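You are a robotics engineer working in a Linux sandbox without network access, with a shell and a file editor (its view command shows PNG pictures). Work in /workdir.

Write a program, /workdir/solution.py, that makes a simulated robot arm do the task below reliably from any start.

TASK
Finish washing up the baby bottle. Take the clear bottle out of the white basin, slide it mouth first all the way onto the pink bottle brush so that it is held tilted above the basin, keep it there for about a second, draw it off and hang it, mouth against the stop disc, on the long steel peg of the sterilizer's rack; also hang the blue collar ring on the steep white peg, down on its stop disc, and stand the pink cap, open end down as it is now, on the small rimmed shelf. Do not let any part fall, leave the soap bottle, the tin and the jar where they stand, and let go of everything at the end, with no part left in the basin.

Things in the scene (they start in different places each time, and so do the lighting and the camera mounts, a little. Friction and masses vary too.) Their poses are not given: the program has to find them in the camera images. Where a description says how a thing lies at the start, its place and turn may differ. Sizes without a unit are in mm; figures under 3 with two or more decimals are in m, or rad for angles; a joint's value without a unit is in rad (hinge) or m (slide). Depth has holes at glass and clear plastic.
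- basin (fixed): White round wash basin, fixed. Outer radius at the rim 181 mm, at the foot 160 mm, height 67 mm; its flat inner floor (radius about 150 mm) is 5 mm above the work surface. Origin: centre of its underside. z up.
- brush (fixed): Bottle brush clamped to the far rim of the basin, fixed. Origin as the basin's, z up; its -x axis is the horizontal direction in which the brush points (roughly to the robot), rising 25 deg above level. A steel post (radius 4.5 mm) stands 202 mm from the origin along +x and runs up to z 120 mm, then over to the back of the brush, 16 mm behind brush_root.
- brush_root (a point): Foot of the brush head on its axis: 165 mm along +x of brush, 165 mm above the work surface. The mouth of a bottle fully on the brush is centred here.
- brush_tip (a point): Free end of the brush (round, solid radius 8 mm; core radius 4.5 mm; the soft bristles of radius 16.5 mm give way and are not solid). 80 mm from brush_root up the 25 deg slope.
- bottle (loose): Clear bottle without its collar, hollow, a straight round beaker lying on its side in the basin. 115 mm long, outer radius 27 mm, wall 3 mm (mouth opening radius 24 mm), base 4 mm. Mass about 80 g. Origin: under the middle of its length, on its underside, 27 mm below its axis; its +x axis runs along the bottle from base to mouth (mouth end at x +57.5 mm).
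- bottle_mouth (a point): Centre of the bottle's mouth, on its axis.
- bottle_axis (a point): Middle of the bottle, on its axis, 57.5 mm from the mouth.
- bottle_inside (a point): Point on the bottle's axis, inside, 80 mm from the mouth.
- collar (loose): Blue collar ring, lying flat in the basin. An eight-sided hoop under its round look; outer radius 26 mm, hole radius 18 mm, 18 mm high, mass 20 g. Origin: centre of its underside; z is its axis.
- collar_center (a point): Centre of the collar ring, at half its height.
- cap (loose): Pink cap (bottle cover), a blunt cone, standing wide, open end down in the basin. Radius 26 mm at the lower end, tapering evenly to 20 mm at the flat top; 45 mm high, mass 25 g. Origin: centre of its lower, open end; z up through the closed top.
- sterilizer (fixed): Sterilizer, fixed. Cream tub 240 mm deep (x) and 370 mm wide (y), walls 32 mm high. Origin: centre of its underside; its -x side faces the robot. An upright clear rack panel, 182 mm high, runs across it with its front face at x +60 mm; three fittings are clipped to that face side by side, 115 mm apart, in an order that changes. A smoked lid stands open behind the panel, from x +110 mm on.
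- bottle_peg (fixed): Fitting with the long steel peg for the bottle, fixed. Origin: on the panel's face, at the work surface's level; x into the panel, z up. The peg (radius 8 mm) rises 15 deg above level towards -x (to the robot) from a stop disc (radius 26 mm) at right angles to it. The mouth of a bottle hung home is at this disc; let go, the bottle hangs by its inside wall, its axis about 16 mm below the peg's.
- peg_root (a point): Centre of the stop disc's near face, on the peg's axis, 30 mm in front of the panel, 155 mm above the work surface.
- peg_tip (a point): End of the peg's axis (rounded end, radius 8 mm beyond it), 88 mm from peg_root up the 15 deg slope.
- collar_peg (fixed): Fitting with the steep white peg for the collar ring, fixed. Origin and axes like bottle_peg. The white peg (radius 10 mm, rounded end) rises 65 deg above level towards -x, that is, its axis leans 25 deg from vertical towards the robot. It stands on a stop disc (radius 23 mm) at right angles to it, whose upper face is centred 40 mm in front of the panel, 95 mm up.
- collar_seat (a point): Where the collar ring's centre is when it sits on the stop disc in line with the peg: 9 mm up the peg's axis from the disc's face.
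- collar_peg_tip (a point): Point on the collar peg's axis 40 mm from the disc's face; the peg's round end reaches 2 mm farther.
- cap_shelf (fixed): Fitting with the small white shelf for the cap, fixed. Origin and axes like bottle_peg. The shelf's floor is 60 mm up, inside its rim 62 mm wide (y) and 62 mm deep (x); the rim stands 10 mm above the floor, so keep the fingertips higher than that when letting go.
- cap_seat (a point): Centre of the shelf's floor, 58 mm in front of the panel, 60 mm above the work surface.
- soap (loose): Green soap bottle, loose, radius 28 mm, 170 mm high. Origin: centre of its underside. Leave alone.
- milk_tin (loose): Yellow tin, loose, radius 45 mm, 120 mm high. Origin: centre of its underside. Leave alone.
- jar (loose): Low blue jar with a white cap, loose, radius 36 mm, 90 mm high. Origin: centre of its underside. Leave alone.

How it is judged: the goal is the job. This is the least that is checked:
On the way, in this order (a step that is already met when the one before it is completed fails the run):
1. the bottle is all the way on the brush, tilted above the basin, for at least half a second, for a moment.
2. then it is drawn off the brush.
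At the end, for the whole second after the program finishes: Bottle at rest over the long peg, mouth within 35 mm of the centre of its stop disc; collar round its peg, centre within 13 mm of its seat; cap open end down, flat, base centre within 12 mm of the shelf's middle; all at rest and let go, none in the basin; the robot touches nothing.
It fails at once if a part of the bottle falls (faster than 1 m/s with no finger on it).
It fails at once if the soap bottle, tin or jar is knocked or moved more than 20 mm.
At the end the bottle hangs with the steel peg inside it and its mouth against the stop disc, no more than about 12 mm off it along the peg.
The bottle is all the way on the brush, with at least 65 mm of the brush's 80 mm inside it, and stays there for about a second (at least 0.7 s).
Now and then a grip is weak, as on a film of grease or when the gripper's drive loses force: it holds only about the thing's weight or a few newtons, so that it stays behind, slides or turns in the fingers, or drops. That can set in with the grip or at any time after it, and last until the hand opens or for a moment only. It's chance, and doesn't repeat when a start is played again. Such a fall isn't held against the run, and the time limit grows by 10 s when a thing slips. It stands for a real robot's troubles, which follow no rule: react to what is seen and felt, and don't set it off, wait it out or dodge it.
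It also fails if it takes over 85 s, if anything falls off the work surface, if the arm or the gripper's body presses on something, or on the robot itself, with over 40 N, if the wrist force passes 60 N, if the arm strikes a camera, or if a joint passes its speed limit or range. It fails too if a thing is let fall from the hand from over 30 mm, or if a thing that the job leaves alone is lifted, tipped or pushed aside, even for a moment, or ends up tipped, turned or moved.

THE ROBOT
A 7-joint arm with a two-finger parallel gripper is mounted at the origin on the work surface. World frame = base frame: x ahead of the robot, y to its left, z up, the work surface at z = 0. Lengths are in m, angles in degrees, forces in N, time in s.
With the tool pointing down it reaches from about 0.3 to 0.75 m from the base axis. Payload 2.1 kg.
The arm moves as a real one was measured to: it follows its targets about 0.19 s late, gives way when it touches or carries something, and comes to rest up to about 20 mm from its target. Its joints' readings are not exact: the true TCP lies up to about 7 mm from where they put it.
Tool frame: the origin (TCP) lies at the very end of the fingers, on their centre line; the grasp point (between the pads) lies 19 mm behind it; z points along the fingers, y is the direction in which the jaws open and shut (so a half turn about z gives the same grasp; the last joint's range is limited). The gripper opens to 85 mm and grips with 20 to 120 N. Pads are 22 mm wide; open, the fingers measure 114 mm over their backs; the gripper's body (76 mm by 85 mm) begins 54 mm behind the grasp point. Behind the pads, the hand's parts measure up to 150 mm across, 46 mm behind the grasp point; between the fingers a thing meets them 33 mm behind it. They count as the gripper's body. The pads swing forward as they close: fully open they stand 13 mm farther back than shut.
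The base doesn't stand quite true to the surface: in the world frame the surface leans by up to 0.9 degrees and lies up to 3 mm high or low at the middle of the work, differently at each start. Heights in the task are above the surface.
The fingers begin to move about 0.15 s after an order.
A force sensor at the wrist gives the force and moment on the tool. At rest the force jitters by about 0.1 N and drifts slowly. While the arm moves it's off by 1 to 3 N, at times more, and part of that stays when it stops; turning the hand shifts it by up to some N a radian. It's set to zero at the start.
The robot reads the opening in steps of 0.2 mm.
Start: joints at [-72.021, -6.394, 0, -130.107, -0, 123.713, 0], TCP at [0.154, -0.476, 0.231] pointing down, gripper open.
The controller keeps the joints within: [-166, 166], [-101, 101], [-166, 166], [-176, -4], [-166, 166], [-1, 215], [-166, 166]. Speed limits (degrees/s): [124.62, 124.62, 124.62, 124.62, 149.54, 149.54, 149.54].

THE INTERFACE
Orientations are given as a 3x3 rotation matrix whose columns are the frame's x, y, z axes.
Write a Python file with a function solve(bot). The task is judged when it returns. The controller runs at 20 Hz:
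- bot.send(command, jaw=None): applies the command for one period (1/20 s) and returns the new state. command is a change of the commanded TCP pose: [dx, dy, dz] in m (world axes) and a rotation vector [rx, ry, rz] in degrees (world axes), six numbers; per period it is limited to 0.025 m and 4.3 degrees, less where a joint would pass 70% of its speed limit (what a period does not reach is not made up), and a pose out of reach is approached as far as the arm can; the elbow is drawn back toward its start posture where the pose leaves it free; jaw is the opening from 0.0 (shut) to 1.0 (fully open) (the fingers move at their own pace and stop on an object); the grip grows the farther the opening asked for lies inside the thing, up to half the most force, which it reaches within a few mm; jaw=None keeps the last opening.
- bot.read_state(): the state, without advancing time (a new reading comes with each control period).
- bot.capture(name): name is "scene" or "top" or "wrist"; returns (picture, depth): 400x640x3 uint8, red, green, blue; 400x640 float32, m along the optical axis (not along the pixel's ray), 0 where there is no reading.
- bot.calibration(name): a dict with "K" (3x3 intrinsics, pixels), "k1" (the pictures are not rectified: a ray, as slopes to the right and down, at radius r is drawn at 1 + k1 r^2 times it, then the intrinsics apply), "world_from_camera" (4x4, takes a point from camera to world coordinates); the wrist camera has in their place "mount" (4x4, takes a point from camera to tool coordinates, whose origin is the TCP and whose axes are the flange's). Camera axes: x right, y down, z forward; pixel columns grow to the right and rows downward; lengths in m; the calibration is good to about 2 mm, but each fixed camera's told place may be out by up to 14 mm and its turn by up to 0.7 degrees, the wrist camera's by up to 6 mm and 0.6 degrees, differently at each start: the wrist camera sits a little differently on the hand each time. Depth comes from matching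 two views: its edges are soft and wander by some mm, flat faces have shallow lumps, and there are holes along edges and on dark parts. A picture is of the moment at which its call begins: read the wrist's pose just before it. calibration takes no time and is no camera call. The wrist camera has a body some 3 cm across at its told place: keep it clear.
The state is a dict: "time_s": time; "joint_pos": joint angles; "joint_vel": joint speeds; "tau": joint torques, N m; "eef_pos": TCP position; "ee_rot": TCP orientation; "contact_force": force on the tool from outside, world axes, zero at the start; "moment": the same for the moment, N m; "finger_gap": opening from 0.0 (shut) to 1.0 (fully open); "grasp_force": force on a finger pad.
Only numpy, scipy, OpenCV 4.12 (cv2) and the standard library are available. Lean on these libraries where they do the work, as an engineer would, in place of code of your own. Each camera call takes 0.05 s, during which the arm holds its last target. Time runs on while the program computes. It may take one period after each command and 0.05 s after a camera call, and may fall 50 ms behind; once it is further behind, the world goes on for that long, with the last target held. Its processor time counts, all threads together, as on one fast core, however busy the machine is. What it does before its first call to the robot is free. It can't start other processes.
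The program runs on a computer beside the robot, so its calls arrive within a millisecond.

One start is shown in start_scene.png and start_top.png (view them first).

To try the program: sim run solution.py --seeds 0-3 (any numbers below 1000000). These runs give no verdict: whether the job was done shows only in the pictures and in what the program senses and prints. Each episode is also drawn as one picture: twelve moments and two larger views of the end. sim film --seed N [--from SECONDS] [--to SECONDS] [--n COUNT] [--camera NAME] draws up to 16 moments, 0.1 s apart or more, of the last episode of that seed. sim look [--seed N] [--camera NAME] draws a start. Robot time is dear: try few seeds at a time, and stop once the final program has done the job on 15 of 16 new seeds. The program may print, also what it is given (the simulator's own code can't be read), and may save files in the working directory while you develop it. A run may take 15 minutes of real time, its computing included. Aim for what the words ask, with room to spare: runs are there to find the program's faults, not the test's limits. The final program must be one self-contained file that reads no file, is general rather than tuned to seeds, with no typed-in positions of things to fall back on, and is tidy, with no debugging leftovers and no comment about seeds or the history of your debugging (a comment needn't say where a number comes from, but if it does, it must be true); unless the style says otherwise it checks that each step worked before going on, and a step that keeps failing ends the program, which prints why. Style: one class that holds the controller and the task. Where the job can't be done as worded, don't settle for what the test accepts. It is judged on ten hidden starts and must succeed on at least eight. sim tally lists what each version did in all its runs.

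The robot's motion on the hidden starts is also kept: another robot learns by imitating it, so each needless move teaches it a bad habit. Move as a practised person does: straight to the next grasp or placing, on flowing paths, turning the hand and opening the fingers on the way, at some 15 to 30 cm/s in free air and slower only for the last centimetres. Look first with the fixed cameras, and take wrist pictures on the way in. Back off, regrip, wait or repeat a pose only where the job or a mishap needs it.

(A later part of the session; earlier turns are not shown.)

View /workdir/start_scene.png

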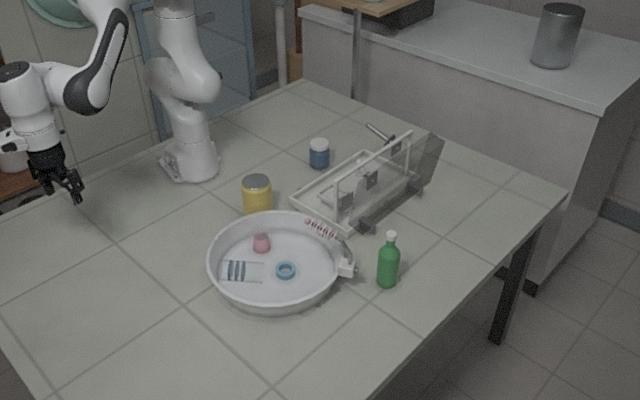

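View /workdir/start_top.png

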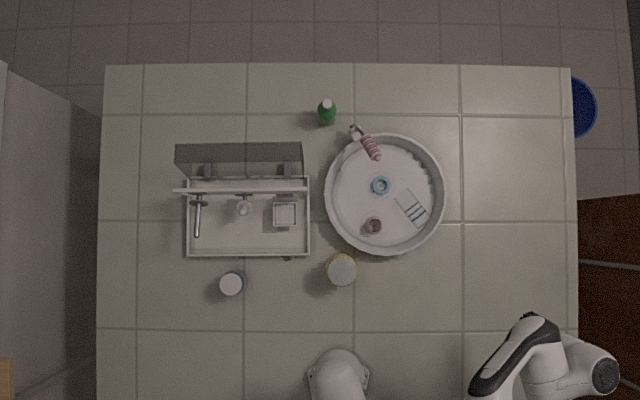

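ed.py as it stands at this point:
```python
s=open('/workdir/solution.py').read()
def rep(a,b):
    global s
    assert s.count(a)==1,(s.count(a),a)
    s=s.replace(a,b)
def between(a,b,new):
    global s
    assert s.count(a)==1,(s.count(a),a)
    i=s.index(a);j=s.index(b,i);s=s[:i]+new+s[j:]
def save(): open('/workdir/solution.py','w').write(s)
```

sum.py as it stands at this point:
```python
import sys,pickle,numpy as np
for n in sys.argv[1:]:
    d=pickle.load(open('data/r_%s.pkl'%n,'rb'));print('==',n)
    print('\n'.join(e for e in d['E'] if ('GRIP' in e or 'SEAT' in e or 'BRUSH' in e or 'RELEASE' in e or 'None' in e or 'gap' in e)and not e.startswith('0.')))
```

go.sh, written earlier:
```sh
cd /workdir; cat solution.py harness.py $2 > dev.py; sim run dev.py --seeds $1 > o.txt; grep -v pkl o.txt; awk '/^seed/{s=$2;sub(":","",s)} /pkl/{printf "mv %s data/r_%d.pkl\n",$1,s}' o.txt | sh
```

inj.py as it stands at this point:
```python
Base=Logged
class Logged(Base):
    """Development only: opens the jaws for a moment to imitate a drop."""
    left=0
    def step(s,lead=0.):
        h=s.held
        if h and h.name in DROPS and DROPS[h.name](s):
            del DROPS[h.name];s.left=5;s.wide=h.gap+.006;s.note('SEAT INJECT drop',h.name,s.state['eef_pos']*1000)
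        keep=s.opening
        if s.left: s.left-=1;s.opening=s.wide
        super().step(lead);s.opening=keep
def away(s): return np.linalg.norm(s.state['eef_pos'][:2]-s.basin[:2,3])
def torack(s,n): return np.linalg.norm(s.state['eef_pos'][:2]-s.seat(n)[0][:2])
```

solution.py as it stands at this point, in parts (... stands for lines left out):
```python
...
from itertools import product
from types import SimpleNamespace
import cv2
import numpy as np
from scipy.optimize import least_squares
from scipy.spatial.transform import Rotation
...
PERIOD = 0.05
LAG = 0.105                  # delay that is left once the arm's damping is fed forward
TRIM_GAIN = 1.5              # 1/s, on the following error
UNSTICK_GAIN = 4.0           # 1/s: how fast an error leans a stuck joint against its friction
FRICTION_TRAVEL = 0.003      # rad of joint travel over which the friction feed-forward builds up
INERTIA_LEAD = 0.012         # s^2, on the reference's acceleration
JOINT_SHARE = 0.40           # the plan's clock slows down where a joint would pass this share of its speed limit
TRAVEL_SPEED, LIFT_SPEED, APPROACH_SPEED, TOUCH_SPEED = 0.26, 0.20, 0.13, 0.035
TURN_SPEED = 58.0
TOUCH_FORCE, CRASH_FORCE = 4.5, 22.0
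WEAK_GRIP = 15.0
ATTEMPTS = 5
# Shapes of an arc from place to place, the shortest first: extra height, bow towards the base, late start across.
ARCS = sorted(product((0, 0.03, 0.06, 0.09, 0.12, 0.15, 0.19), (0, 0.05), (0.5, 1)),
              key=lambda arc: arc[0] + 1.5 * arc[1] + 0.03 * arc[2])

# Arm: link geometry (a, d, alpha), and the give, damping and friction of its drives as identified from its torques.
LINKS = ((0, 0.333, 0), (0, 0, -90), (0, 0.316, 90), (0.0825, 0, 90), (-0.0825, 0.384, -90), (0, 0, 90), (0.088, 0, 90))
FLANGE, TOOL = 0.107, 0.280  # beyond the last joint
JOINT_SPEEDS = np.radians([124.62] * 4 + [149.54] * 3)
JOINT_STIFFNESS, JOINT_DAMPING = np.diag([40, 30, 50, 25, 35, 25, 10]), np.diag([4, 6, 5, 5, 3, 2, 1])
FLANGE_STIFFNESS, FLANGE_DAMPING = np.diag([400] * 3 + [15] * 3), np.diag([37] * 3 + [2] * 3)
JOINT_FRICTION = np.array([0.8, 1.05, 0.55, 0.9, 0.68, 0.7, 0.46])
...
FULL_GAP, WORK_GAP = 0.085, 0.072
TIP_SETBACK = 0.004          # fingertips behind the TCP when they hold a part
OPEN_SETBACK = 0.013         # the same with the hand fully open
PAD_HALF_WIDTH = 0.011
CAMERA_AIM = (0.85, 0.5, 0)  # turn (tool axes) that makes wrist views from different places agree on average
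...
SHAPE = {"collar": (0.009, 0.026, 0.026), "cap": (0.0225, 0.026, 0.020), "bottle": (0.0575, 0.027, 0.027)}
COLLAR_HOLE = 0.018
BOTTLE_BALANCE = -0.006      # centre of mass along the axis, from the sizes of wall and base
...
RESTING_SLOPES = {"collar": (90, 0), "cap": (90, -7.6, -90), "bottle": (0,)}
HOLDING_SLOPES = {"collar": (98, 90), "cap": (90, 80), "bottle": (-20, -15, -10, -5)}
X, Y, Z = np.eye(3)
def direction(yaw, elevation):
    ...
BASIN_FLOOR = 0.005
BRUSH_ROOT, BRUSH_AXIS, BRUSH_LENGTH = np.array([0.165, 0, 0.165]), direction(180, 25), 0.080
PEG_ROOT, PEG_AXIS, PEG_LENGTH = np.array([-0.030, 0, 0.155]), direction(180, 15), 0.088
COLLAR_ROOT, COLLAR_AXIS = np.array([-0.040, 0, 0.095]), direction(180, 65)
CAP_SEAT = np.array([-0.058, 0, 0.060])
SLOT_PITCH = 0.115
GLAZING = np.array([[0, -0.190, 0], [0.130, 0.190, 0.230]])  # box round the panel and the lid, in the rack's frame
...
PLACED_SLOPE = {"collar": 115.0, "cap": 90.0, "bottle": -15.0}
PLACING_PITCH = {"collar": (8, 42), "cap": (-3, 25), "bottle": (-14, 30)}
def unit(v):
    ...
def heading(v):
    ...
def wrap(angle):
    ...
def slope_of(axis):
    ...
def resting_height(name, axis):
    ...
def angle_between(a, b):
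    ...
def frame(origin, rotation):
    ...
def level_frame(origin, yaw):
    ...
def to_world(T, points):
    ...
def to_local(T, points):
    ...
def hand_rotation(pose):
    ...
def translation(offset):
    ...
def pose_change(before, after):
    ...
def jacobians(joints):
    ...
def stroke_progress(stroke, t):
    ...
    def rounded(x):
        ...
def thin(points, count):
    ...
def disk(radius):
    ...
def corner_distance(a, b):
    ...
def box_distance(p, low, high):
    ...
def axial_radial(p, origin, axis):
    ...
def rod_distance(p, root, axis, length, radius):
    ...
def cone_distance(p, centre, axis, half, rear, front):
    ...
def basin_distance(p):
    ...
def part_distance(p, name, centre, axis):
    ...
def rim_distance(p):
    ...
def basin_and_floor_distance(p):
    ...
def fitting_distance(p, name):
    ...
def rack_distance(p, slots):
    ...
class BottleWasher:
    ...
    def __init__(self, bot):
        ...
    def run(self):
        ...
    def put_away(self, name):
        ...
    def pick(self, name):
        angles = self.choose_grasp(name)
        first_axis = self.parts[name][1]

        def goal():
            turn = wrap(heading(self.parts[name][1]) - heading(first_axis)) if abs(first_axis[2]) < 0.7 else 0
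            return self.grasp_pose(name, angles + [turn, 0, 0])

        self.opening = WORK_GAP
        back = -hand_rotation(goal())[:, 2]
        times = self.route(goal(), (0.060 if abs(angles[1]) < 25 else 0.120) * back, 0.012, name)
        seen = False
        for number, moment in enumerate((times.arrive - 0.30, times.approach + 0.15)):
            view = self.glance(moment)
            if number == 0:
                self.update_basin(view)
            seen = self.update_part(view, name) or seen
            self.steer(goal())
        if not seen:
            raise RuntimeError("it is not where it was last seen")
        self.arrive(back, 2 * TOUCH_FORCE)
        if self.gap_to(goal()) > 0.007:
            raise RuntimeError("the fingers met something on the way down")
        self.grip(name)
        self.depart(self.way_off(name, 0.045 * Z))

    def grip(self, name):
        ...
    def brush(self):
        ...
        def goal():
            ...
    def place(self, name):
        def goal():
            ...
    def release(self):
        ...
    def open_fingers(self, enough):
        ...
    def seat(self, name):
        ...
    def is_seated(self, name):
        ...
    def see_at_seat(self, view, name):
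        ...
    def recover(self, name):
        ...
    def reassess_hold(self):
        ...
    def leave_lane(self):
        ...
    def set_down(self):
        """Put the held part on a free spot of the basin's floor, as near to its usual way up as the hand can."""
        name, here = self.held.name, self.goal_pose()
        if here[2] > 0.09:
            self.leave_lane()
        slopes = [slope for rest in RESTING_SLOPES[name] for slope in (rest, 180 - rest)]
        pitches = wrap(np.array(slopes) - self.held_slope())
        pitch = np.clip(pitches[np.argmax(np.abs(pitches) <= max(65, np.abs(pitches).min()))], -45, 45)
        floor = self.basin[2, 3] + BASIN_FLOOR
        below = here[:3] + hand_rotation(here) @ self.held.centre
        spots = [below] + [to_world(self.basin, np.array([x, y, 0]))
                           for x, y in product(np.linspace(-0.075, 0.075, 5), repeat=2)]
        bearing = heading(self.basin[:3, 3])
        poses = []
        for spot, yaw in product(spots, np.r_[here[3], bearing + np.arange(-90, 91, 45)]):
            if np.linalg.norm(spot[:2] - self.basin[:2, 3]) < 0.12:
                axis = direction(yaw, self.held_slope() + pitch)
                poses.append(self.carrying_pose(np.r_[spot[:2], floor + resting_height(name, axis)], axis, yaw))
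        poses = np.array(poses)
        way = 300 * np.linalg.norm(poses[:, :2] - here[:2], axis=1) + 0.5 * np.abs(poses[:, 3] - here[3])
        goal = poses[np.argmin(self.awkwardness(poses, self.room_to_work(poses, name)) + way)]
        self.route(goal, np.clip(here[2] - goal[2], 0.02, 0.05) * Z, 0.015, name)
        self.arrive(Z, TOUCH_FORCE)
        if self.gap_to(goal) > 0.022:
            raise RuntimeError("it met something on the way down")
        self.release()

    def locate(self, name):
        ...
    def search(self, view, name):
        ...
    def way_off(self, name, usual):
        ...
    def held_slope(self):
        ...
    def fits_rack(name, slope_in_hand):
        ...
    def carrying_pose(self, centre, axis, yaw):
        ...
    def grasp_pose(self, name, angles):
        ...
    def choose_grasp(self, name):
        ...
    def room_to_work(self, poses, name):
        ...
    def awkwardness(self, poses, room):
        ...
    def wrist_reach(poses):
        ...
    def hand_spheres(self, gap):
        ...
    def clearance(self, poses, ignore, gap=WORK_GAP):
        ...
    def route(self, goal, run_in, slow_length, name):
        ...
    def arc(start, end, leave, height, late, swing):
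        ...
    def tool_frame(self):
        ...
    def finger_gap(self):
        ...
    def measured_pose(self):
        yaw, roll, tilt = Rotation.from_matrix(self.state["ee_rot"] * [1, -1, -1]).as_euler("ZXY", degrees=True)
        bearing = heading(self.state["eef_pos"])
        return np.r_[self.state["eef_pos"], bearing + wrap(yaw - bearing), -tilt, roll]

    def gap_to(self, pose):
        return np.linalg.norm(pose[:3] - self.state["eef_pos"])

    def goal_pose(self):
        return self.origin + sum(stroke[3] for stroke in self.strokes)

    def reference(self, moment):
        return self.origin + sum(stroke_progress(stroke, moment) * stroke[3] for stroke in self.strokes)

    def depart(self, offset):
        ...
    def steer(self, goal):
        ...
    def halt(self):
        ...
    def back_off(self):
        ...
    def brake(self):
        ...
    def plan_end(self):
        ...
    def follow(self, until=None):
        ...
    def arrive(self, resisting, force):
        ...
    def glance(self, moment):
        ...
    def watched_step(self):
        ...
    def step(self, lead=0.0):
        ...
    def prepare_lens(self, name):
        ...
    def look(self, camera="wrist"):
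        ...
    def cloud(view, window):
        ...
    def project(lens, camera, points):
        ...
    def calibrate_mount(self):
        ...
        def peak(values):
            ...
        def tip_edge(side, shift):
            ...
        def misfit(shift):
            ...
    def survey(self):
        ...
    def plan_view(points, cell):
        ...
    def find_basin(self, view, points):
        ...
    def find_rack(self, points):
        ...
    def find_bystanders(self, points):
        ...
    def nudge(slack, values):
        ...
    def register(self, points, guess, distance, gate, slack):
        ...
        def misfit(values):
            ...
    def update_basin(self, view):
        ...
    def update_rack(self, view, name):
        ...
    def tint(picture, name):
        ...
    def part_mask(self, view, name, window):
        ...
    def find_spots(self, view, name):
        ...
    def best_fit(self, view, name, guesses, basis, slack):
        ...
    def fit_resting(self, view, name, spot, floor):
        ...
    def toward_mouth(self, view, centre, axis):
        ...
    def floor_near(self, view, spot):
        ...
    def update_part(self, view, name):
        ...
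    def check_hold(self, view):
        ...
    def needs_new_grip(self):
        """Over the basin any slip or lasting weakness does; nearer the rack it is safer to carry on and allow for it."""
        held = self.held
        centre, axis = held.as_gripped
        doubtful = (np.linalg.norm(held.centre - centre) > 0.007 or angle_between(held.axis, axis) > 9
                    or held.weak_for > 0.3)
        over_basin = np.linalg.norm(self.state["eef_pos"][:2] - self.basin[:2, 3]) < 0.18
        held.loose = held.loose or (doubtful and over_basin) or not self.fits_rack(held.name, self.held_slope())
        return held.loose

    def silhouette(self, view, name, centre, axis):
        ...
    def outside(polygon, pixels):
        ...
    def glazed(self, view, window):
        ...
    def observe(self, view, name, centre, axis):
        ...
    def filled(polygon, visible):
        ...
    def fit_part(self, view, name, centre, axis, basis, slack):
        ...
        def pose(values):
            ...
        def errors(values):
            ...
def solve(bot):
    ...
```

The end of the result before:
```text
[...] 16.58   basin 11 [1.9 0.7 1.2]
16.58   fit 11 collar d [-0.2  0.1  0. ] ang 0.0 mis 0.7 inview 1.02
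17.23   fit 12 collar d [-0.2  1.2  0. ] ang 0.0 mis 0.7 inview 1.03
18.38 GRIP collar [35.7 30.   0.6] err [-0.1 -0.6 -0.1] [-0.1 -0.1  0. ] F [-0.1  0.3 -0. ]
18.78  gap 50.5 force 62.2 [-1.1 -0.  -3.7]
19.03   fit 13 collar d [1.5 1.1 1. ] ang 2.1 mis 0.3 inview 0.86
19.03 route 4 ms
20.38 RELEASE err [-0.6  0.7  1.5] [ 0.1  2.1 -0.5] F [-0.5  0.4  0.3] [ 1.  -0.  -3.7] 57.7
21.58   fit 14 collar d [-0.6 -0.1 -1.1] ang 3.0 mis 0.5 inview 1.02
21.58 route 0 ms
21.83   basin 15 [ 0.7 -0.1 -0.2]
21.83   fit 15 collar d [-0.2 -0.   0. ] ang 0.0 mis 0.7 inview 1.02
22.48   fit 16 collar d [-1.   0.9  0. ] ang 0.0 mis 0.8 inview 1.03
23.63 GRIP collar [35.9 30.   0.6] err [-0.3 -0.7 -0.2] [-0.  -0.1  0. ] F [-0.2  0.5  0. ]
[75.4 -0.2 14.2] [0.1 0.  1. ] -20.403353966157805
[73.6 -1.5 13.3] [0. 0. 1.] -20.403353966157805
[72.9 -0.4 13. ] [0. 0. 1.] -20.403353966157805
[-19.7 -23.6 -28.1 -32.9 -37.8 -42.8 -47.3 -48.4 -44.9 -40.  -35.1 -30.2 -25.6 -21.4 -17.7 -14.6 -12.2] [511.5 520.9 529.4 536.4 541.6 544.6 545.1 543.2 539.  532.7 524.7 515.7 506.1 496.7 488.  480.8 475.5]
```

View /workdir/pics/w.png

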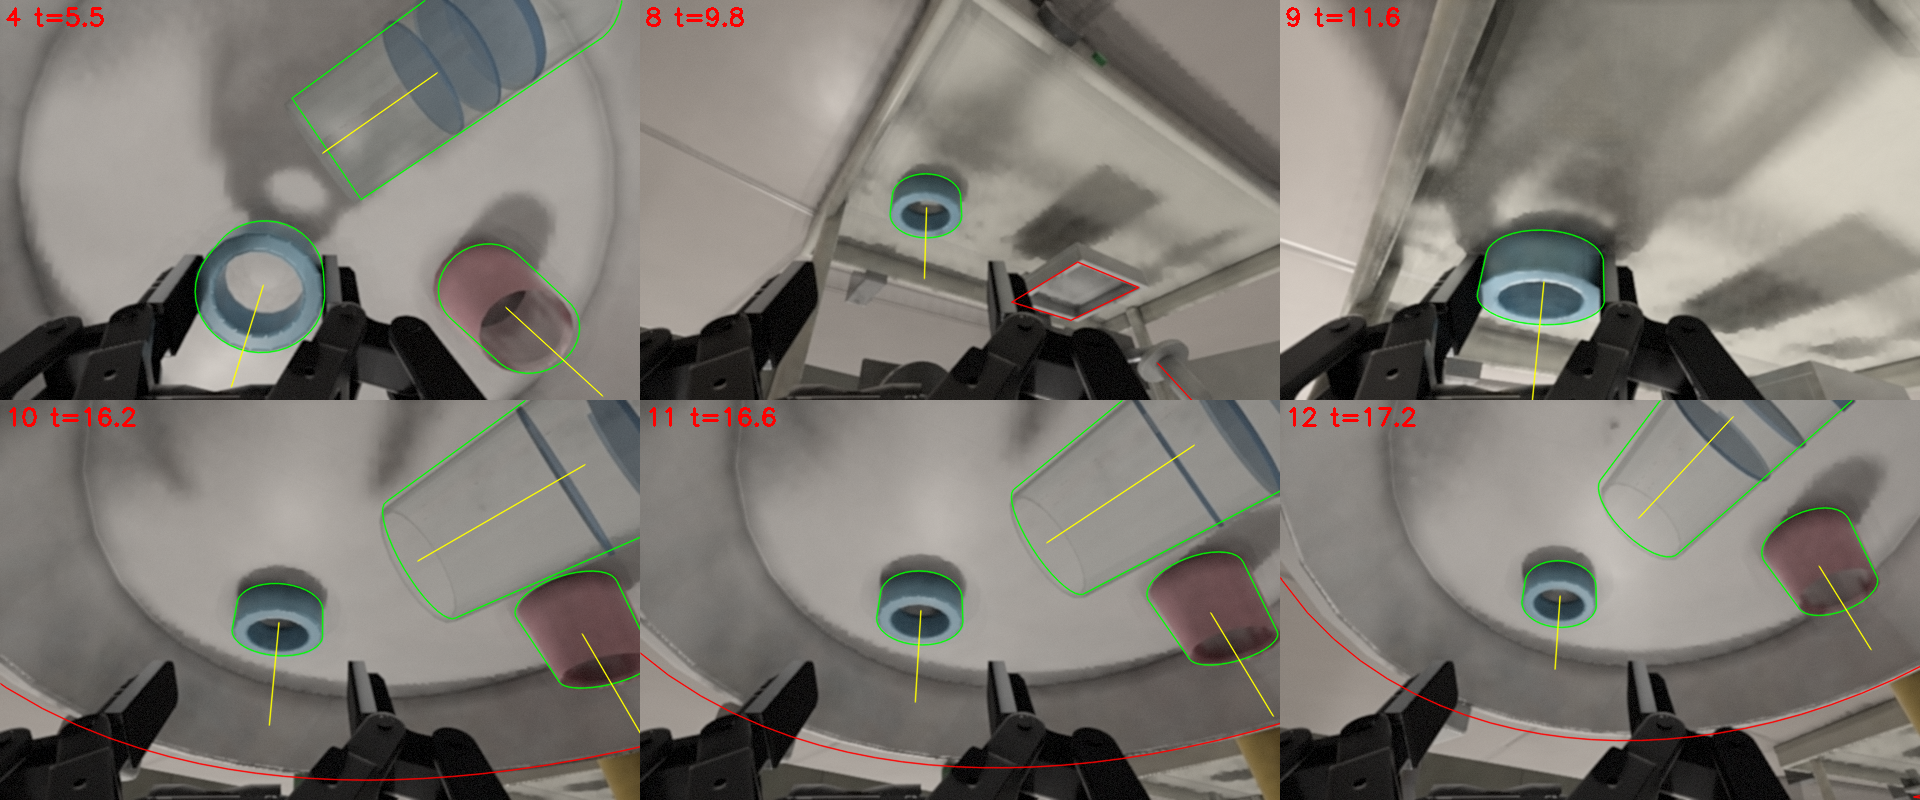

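```bash
cd /workdir; export OMP_NUM_THREADS=1 OPENBLAS_NUM_THREADS=1; python3 - <<'E'
from ed import *
rep("""        goal = poses[np.argmin(self.awkwardness(poses, self.room_to_work(poses, name)) + way)]
""","""        regrips = poses.copy()
        regrips[:, 4] = RESTING_SLOPES[name][0] - HOLDING_SLOPES[name][0]
        room = np.minimum(self.room_to_work(poses, name), self.clearance(regrips, name))
        goal = poses[np.argmin(self.awkwardness(poses, room) + way)]
""")
rep("else 200","else 400")
rep("""        if here[2] > 0.09:
""","""        if here[2] > 0.09 or abs(here[4]) > 25 or not self.over_basin():
""")
rep("""        over_basin = np.linalg.norm(self.state["eef_pos"][:2] - self.basin[:2, 3]) < 0.18
        held.loose = held.loose or (doubtful and over_basin) or not self.fits_rack(held.name, self.held_slope())
""","""        held.loose |= (doubtful and self.over_basin()) or not self.fits_rack(held.name, self.held_slope())
""")
rep("""    def goal_pose(self):""","""    def over_basin(self):
        return np.linalg.norm(self.state["eef_pos"][:2] - self.basin[:2, 3]) < 0.18

    def goal_pose(self):""")
rep("""        times = self.route(goal(), (0.060 if abs(angles[1]) < 25 else 0.120) * back, 0.012, name)
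""","""        # A slanting hand may have to reach in under something, and then comes out the same way.
        run_in, lift = (0.060 * back, 0.045 * Z) if abs(angles[1]) < 25 else (0.120 * back, 0.120 * back)
        times = self.route(goal(), run_in, 0.012, name)
""")
rep("self.way_off(name, 0.045 * Z)","self.way_off(name, lift)")
save()
E
python3 simtask.py "[{}]" | tail -5; sh go.sh 21 x2.py; python3 sum.py 21 | grep -v None
```

```text
{} [1.2, 2.52, 0.82, -0.58, 2.45, 6.44, 28.83, 15.07, 0.25]
seed 21: stopped at 85.00 s: out of time (85.0 s, 0.5 s of it while the program computed)
  peaks (forces smoothed over 0.04 s; joint_speed as a share of its limit): {'wrist_N': 9.32, 'joint_speed': 0.69}
  printed:
    7.4 s, collar: it slipped in the fingers
    11.4 s, collar: it has to be turned over first
    32.7 s, cap: it slipped in the fingers
    37.1 s, cap: it has to be turned over first
    47.6 s, cap: it has to be turned over first
    54.0 s, cap: it has to be turned over first
    78.1 s, bottle: it has moved in the fingers
seed 21 drawn, picture: /workdir/pics/film_54_21.png
1 run
== 21
4.59 GRIP collar [57.9 -8.   0. ] err [ 1.4 -0.2  0.3] [ 0.2 -0.  -0.1] F [-1.   0.1  0.2]
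4.99  gap 50.5 force 62.2 [ 0.6 -0.  -5.5]
6.89 SEAT INJECT drop collar [387.4 -78.9 195.9]
10.98 GRIP collar [48.  30.   1.5] err [ 0.5 -1.4 -1.4] [-0.  -0.1 -0.3] F [-0.6  0.6 -0. ]
11.38  gap 48.9 force 61.3 [-1.  -0.  -3.9]
15.03 RELEASE err [ -22.1 -505.3   -3.7] [-0.1  1.7 -1.4] F [-1.   0.5  4.2] [ 0.8  0.  -5.1] 58.8
18.38 GRIP collar [35.7 30.   0.6] err [-0.1 -0.6 -0.1] [-0.1 -0.1  0. ] F [-0.1  0.3 -0. ]
18.78  gap 50.5 force 62.2 [-1.1 -0.  -3.7]
20.38 RELEASE err [-0.6  0.7  1.5] [ 0.1  2.1 -0.5] F [-0.5  0.4  0.3] [ 1.  -0.  -3.7] 57.7
23.63 GRIP collar [35.9 30.   0.6] err [-0.3 -0.7 -0.2] [-0.  -0.1  0. ] F [-0.2  0.5  0. ]
24.03  gap 50.5 force 62.2 [-1.4 -0.  -4. ]
25.63 RELEASE err [-0.3  0.9  1.4] [ 0.1  2.1 -0.5] F [-0.2  0.5  0.1] [ 0.8  0.  -3.8] 57.9
28.88 GRIP collar [35.9 30.   1.1] err [-0.4 -0.6 -0.1] [-0.  -0.1  0. ] F [-0.2  0.2 -0.1]
29.28  gap 50.5 force 62.2 [-1.4 -0.  -3.8]
```

View /workdir/pics/film_54_21.png

```bash
cd /workdir; sim film --seed 21 --from 32 --to 66 --n 16 --camera wrist;  sim film --seed 21 --from 75.5 --to 85 --n 16 --camera wrist; ls -t data | head -3
```

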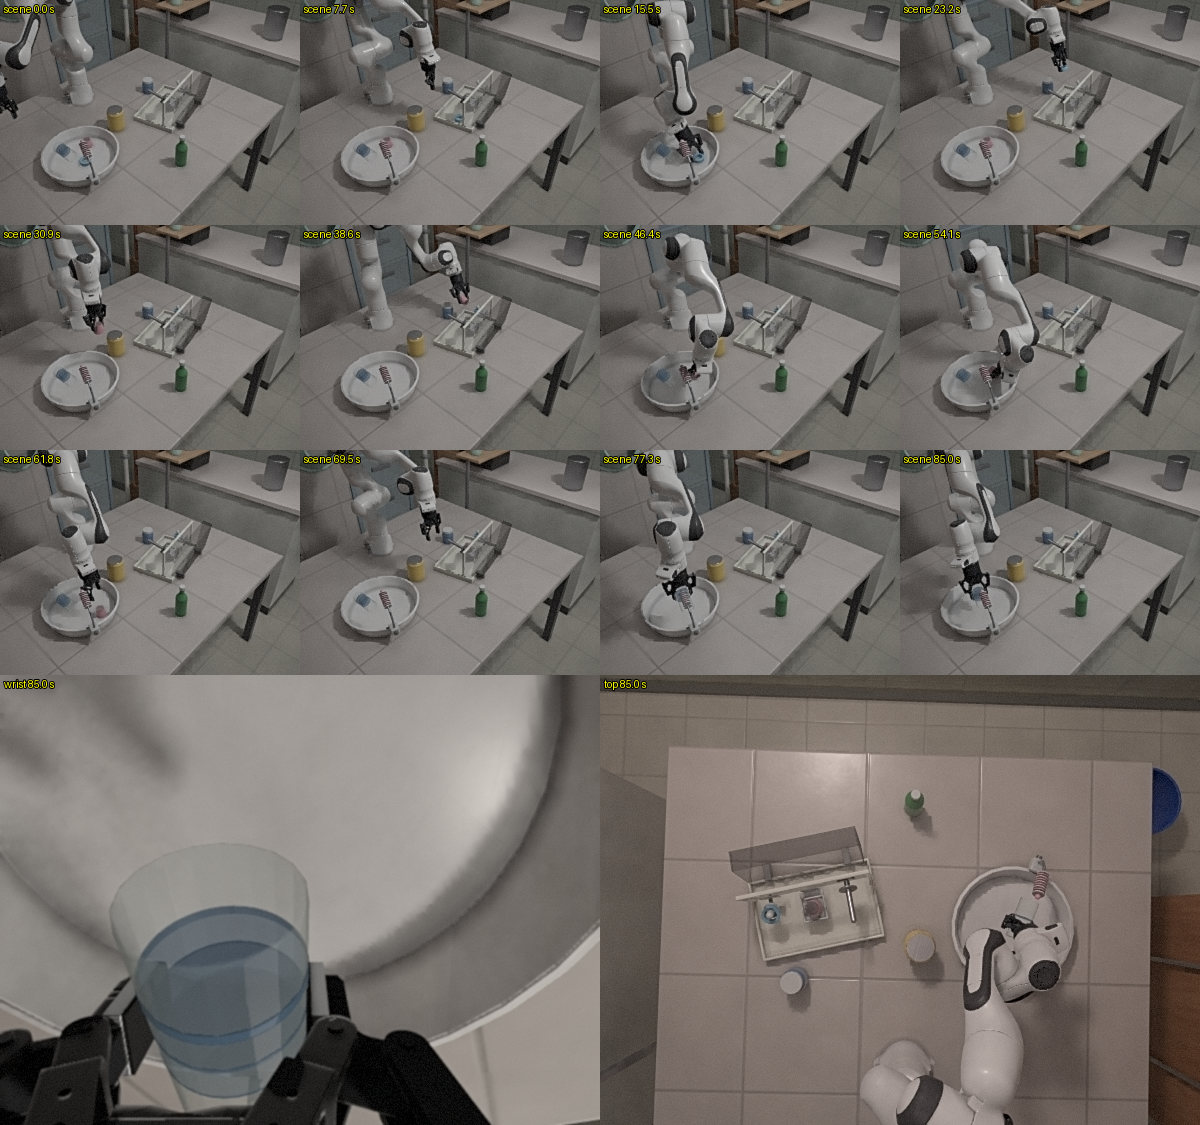

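```text
picture: /workdir/pics/part_1_21.png
picture: /workdir/pics/part_2_21.png
r_21.pkl
r_22.pkl
r_20.pkl
```

View /workdir/pics/part_1_21.png

View /workdir/pics/part_2_21.png

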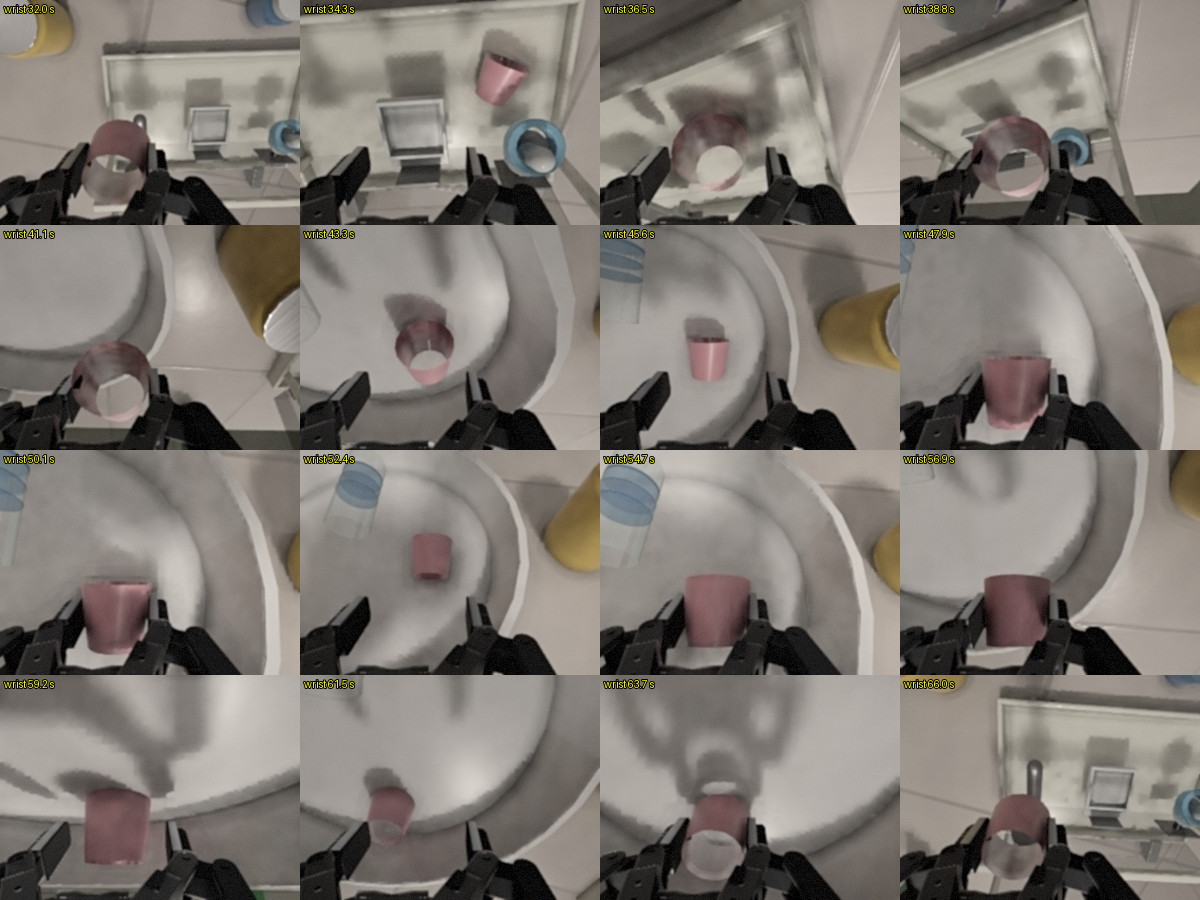

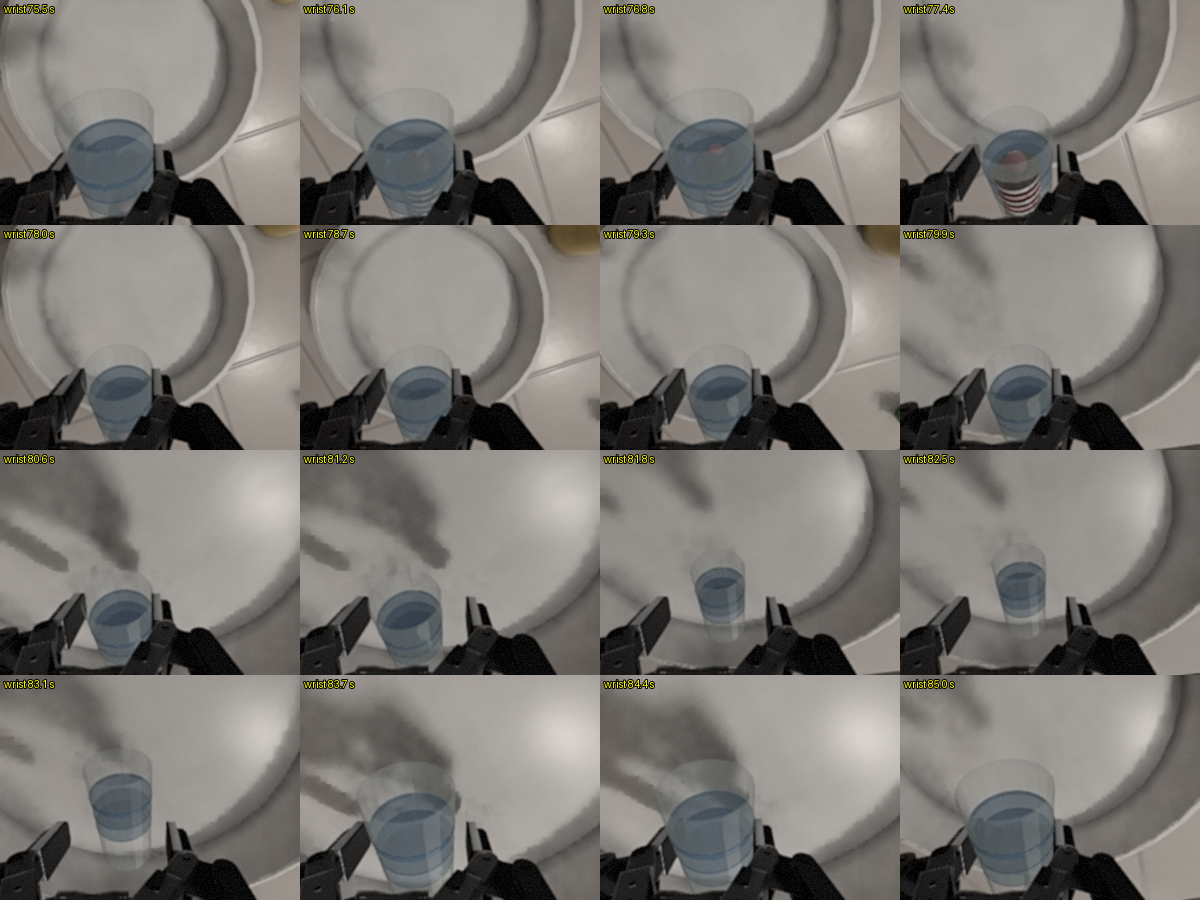

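```bash
cd /workdir; export OMP_NUM_THREADS=1 OPENBLAS_NUM_THREADS=1; python3 - <<'E'
from ed import *
rep("""        regrips[:, 4] = RESTING_SLOPES[name][0] - HOLDING_SLOPES[name][0]
        room = np.minimum(self.room_to_work(poses, name), self.clearance(regrips, name))
        goal = poses[np.argmin(self.awkwardness(poses, room) + way)]
""","""        regrips[:, 4] = np.clip(wrap(self.held_slope() + pitch - HOLDING_SLOPES[name][0]), -45, 45)
        cost = sum(self.awkwardness(each, self.room_to_work(each, name)) for each in (poses, regrips))
        goal = poses[np.argmin(cost + way)]
""")
rep("ATTEMPTS = 5","ATTEMPTS = 6")
rep('''"""Put the held part on a free spot of the basin's floor, as near to its usual way up as the hand can."""''','''"""Put the held part in the basin with room for a new grip, as near to its usual way up as the hand can."""''')
save()
E
sed -i 's/s.left=5;/s.left=LONG.get(h.name,5);/' inj.py
(cat inj.py; echo "LONG={'bottle':17};DROPS={'bottle':lambda s:s.brushed}") > x3.py
(cat inj.py; echo "LONG={};DROPS={'cap':lambda s:away(s)>.17,'bottle':lambda s:s.brushed and away(s)>.17}") > x4.py
sed -i 's/^        super().step(lead);s.opening=keep/        super().step(lead);s.opening=keep\n        if s.left>5: s.state=dict(s.state,grasp_force=60.)/' x3.py
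sh go.sh 23 x3.py; sh go.sh 24 x4.py; python3 sum.py 23 24 | grep -v None
```

```text
seed 23: ran (38.38 s, 0.43 s of it while the program computed)
  peaks (forces smoothed over 0.04 s; joint_speed as a share of its limit): {'wrist_N': 8.8, 'joint_speed': 0.49}
  printed:
    25.8 s, bottle: the grip has gone weak
    Done: the bottle is brushed, and bottle, collar and cap are on the rack.
seed 23 drawn, picture: /workdir/pics/film_55_23.png
1 run
seed 24: ran (56.23 s, 0.47 s of it while the program computed)
  peaks (forces smoothed over 0.04 s; joint_speed as a share of its limit): {'wrist_N': 32.25, 'joint_speed': 0.55}
  printed:
    14.4 s, cap: it slipped in the fingers
    19.6 s, cap: it has to be turned over first
    28.4 s, cap: it has to be turned over first
    39.8 s, cap: it met something on the way down
    42.9 s, cap: the hand ran into something
    54.3 s, cap: the fingers met something on the way down
    Stopped: the cap is not put away after 6 attempts (the fingers met something on the way down).
seed 24 drawn, picture: /workdir/pics/film_56_24.png
1 run
== 23
3.36 GRIP collar [-23.2  -8.    0. ] err [1.1 0.3 0.3] [ 0.2  0.  -0. ] F [-1.   2.   0.3]
3.76  gap 49.5 force 62.0 [-1.6  0.  -5.8]
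7.66 RELEASE err [-0.4  1.3  2. ] [ 0.1  0.1 -0.1] F [-3.9  1.4  2.3] [-1.5 -0.  -7.2] 98.9
8.36 SEAT collar True [-4.4  0.3 -2.8] out -0.7 ang 0.5
12.11 GRIP cap [-18.9  10.    0. ] err [-0.3 -1.5 -0.3] [-0.  -0.1 -0.1] F [-1.3  1.7  0.1]
12.51  gap 44.3 force 60.5 [-2.1  0.  -8.2]
16.21 RELEASE err [1.2 0.7 2.2] [ 0.   0.1 -0. ] F [-2.5  1.4  1.1] [ -0.7   0.  -10.2] 81.4
16.91 SEAT cap True [ 1.5 -0.5 -0.4] out -0.4 ang 1.1
20.31 GRIP bottle [-41.4  20.  -10. ] err [ 0.8  0.3 -1.7] [-0.1 -0.1  0.1] F [-0.7  0.8 -0.7]
20.66  gap 52.0 force 62.5 [  4.5   0.  -14.2]
24.56   BRUSH tip [-5.2  0.6  0. ] 0.16 [-0.4  0.2 -0.4] [ 0.2 -0.2  0.1] F [-1.   1.5 -0.9]
24.91 SEAT INJECT drop bottle [ 583.3 -316.3  182.5]
29.27 GRIP bottle [-24.5  -6.1   0. ] err [-0.2 -0.9  0.9] [ 0.2  0.  -0. ] F [-1.4  1.9  0.2]
29.62  gap 51.5 force 62.3 [  5.2   0.  -13.5]
35.17 RELEASE err [-1.   0.1 -1.1] [-0.2  0.1 -0.2] F [-3.6  1.2 -0. ] [  4.6   0.  -15.2] -20.4
35.88 SEAT bottle True [ 0.5 -2.3 -5.2] out -1.8 ang 0.5
36.62 SEAT after-end spread of bottle pose [0.2 0.3 0.8 0.1 0.5 0.9]
== 24
3.87 GRIP collar [-3.9  0.   0. ] err [0.6 0.2 0.1] [ 0.2  0.1 -0.1] F [ 0.5 -0.5 -0.1]
4.27  gap 49.8 force 62.0 [-1.2 -0.  -6.2]
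7.37 RELEASE err [-1.1  1.6  1.5] [ 0.  -0.1  0.3] F [-13.4  -3.   17.9] [-0.1 -0.  -7.7] 90.4
8.07 SEAT collar True [-5.9  2.3 -2.6] out 0.1 ang 0.4
11.37 GRIP cap [2.7 0.  0. ] err [ 0.2 -1.5  0.1] [ 0.2 -0.1 -0.1] F [ 0.1 -0.9  0.1]
11.77  gap 44.1 force 60.5 [-1.7 -0.  -7.9]
13.87 SEAT INJECT drop cap [456.9 -14.2 261.6]
19.18 GRIP cap [ 70.2 -30.  -10. ] err [0.5 3.8 1.2] [ 0.3  0.2 -0.2] F [0.3 2.4 2.2]
19.58  gap 46.3 force 60.5 [  0.7  -0.  -10.9]
23.58 RELEASE err [ -15.4 -233.9    6.8] [-88.3   0.5  10.1] F [ 0.1 -0.4  0.1] [  2.2   0.  -10.4] 21.8
27.98 GRIP cap [-16.7 -45.    0. ] err [-0.2  1.3 -0.6] [0.1 0.2 0.1] F [-0.  -0.9 -0.1]
28.38  gap 45.6 force 60.7 [  1.   -0.  -12.4]
41.68 RELEASE err [ 40.  -49.9   5.9] [-20.    3.3  -4.4] F [3.3 7.1 7.1] [  1.2   0.  -12. ] 38.3
```

View /workdir/pics/film_56_24.png

```bash
cd /workdir; export OMP_NUM_THREADS=1; python3 show.py 24 | grep -v None | awk '$1>14'
```

View /workdir/pics/m.png

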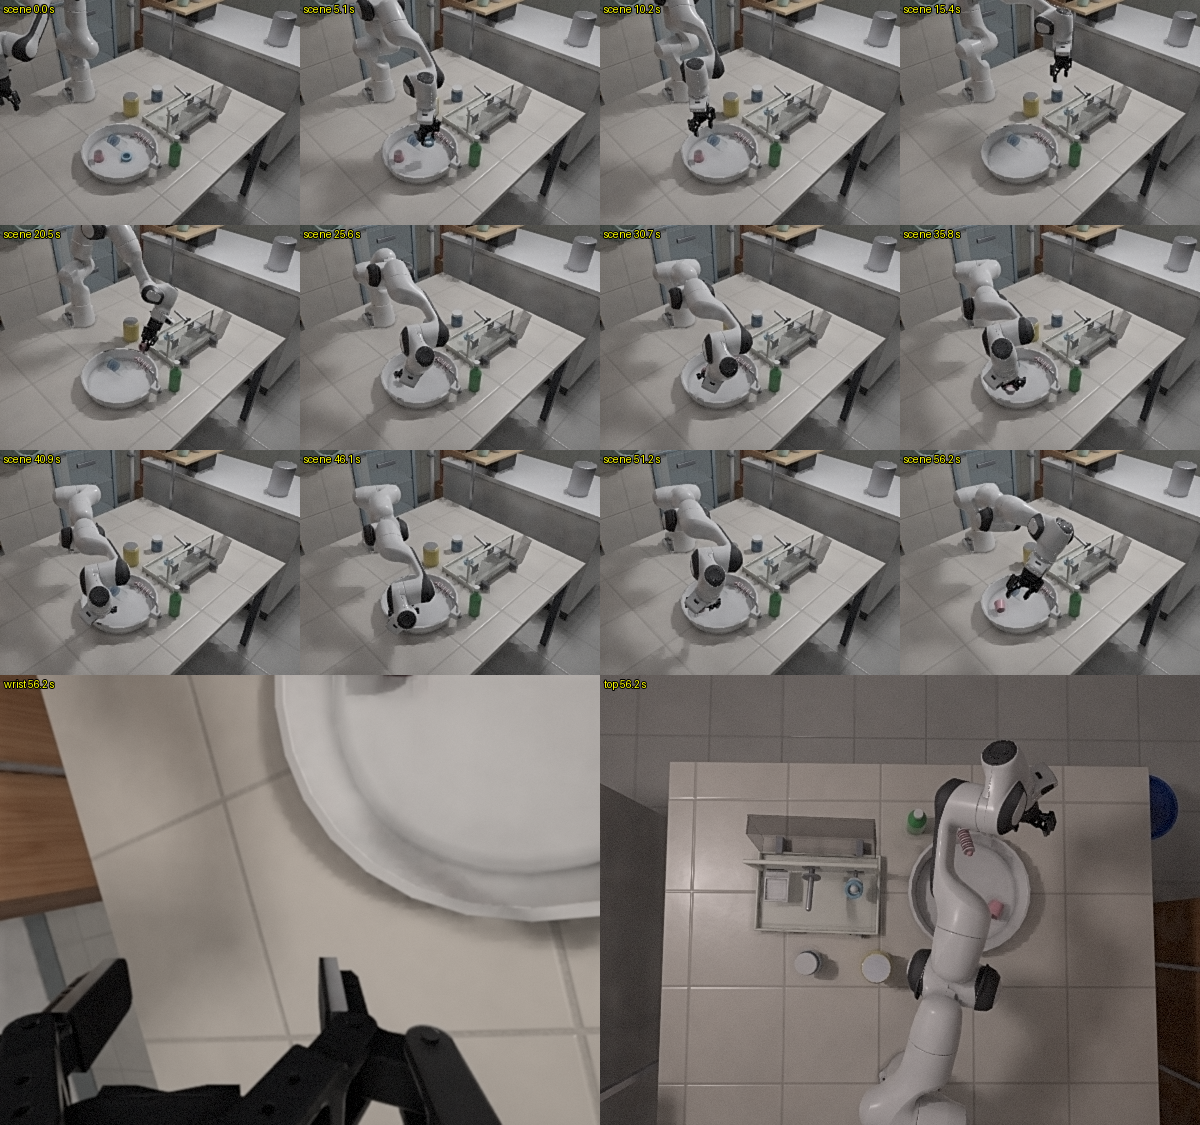

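```text
15.37   fit 12 cap d [-0.4  5.8  0. ] ang 12.0 mis 0.9 inview 1.01
15.37   fit 12 cap d [-0.4  5.8  0. ] ang 47.4 mis 0.9 inview 1.01
15.37   fit 12 cap d [0.2 0.6 0. ] ang 5.0 mis 0.7 inview 1.01
15.37 route 0 ms
16.93   basin 13 [ 1.7 -3.6  3.4]
16.93   fit 13 cap d [ 0.5 -0.7  0. ] ang 2.1 mis 0.8 inview 1.01
17.73   fit 14 cap d [ 0.3 -0.2  0. ] ang 0.3 mis 0.7 inview 1.01
19.18 GRIP cap [ 70.2 -30.  -10. ] err [0.5 3.8 1.2] [ 0.3  0.2 -0.2] F [0.3 2.4 2.2]
19.58  gap 46.3 force 60.5 [  0.7  -0.  -10.9]
19.83   fit 15 cap d [ 0.6  0.9 -1.2] ang 0.7 mis 0.5 inview 0.76
19.83 route 4 ms
23.58 RELEASE err [ -15.4 -233.9    6.8] [-88.3   0.5  10.1] F [ 0.1 -0.4  0.1] [  2.2   0.  -10.4] 21.8
24.78   fit 16 cap d [ 3.1  4.5 -3.5] ang 1.7 mis 0.4 inview 1.02
24.78 route 4 ms
25.18   basin 17 [-3.2  1.2 -3.6]
25.18   fit 17 cap d [-1.4 -3.4  0. ] ang 0.2 mis 0.5 inview 1.03
26.08   fit 18 cap d [-0.1  1.4  0. ] ang 0.2 mis 0.7 inview 1.03
27.98 GRIP cap [-16.7 -45.    0. ] err [-0.2  1.3 -0.6] [0.1 0.2 0.1] F [-0.  -0.9 -0.1]
28.38  gap 45.6 force 60.7 [  1.   -0.  -12.4]
28.63   fit 19 cap d [-0.   0.  -0.3] ang 1.0 mis 0.5 inview 0.78
28.63 route 0 ms
40.08   fit 20 cap d [-0.1  0.1 -0.1] ang 0.0 mis 0.3 inview 0.78
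40.08 route 4 ms
41.68 halt
41.68 RELEASE err [ 40.  -49.9   5.9] [-20.    3.3  -4.4] F [3.3 7.1 7.1] [  1.2   0.  -12. ] 38.3
42.43 halt
43.23   fit 21 cap d [-24.3  17.2  -8.2] ang 9.2 mis 0.6 inview 0.74
43.23   fit 21 cap d [-1.9  4.3  0. ] ang 29.0 mis 0.6 inview 0.95
43.23   fit 21 cap d [-1.8  4.2  0. ] ang 87.7 mis 0.6 inview 0.94
43.23   fit 21 cap d [-1.8  4.2  0. ] ang 30.4 mis 0.6 inview 0.95
43.23   fit 21 cap d [ 0.3 -0.3  0.1] ang 1.3 mis 0.7 inview 0.94
43.23 route 0 ms
44.43   basin 22 [-0.8  0.8 -0.1]
44.43   fit 22 cap d [-0.3  0.1  0. ] ang 0.2 mis 0.7 inview 0.95
48.53   fit 23 cap d [0.3 1.  0. ] ang 1.7 mis 0.6 inview 1.02
```

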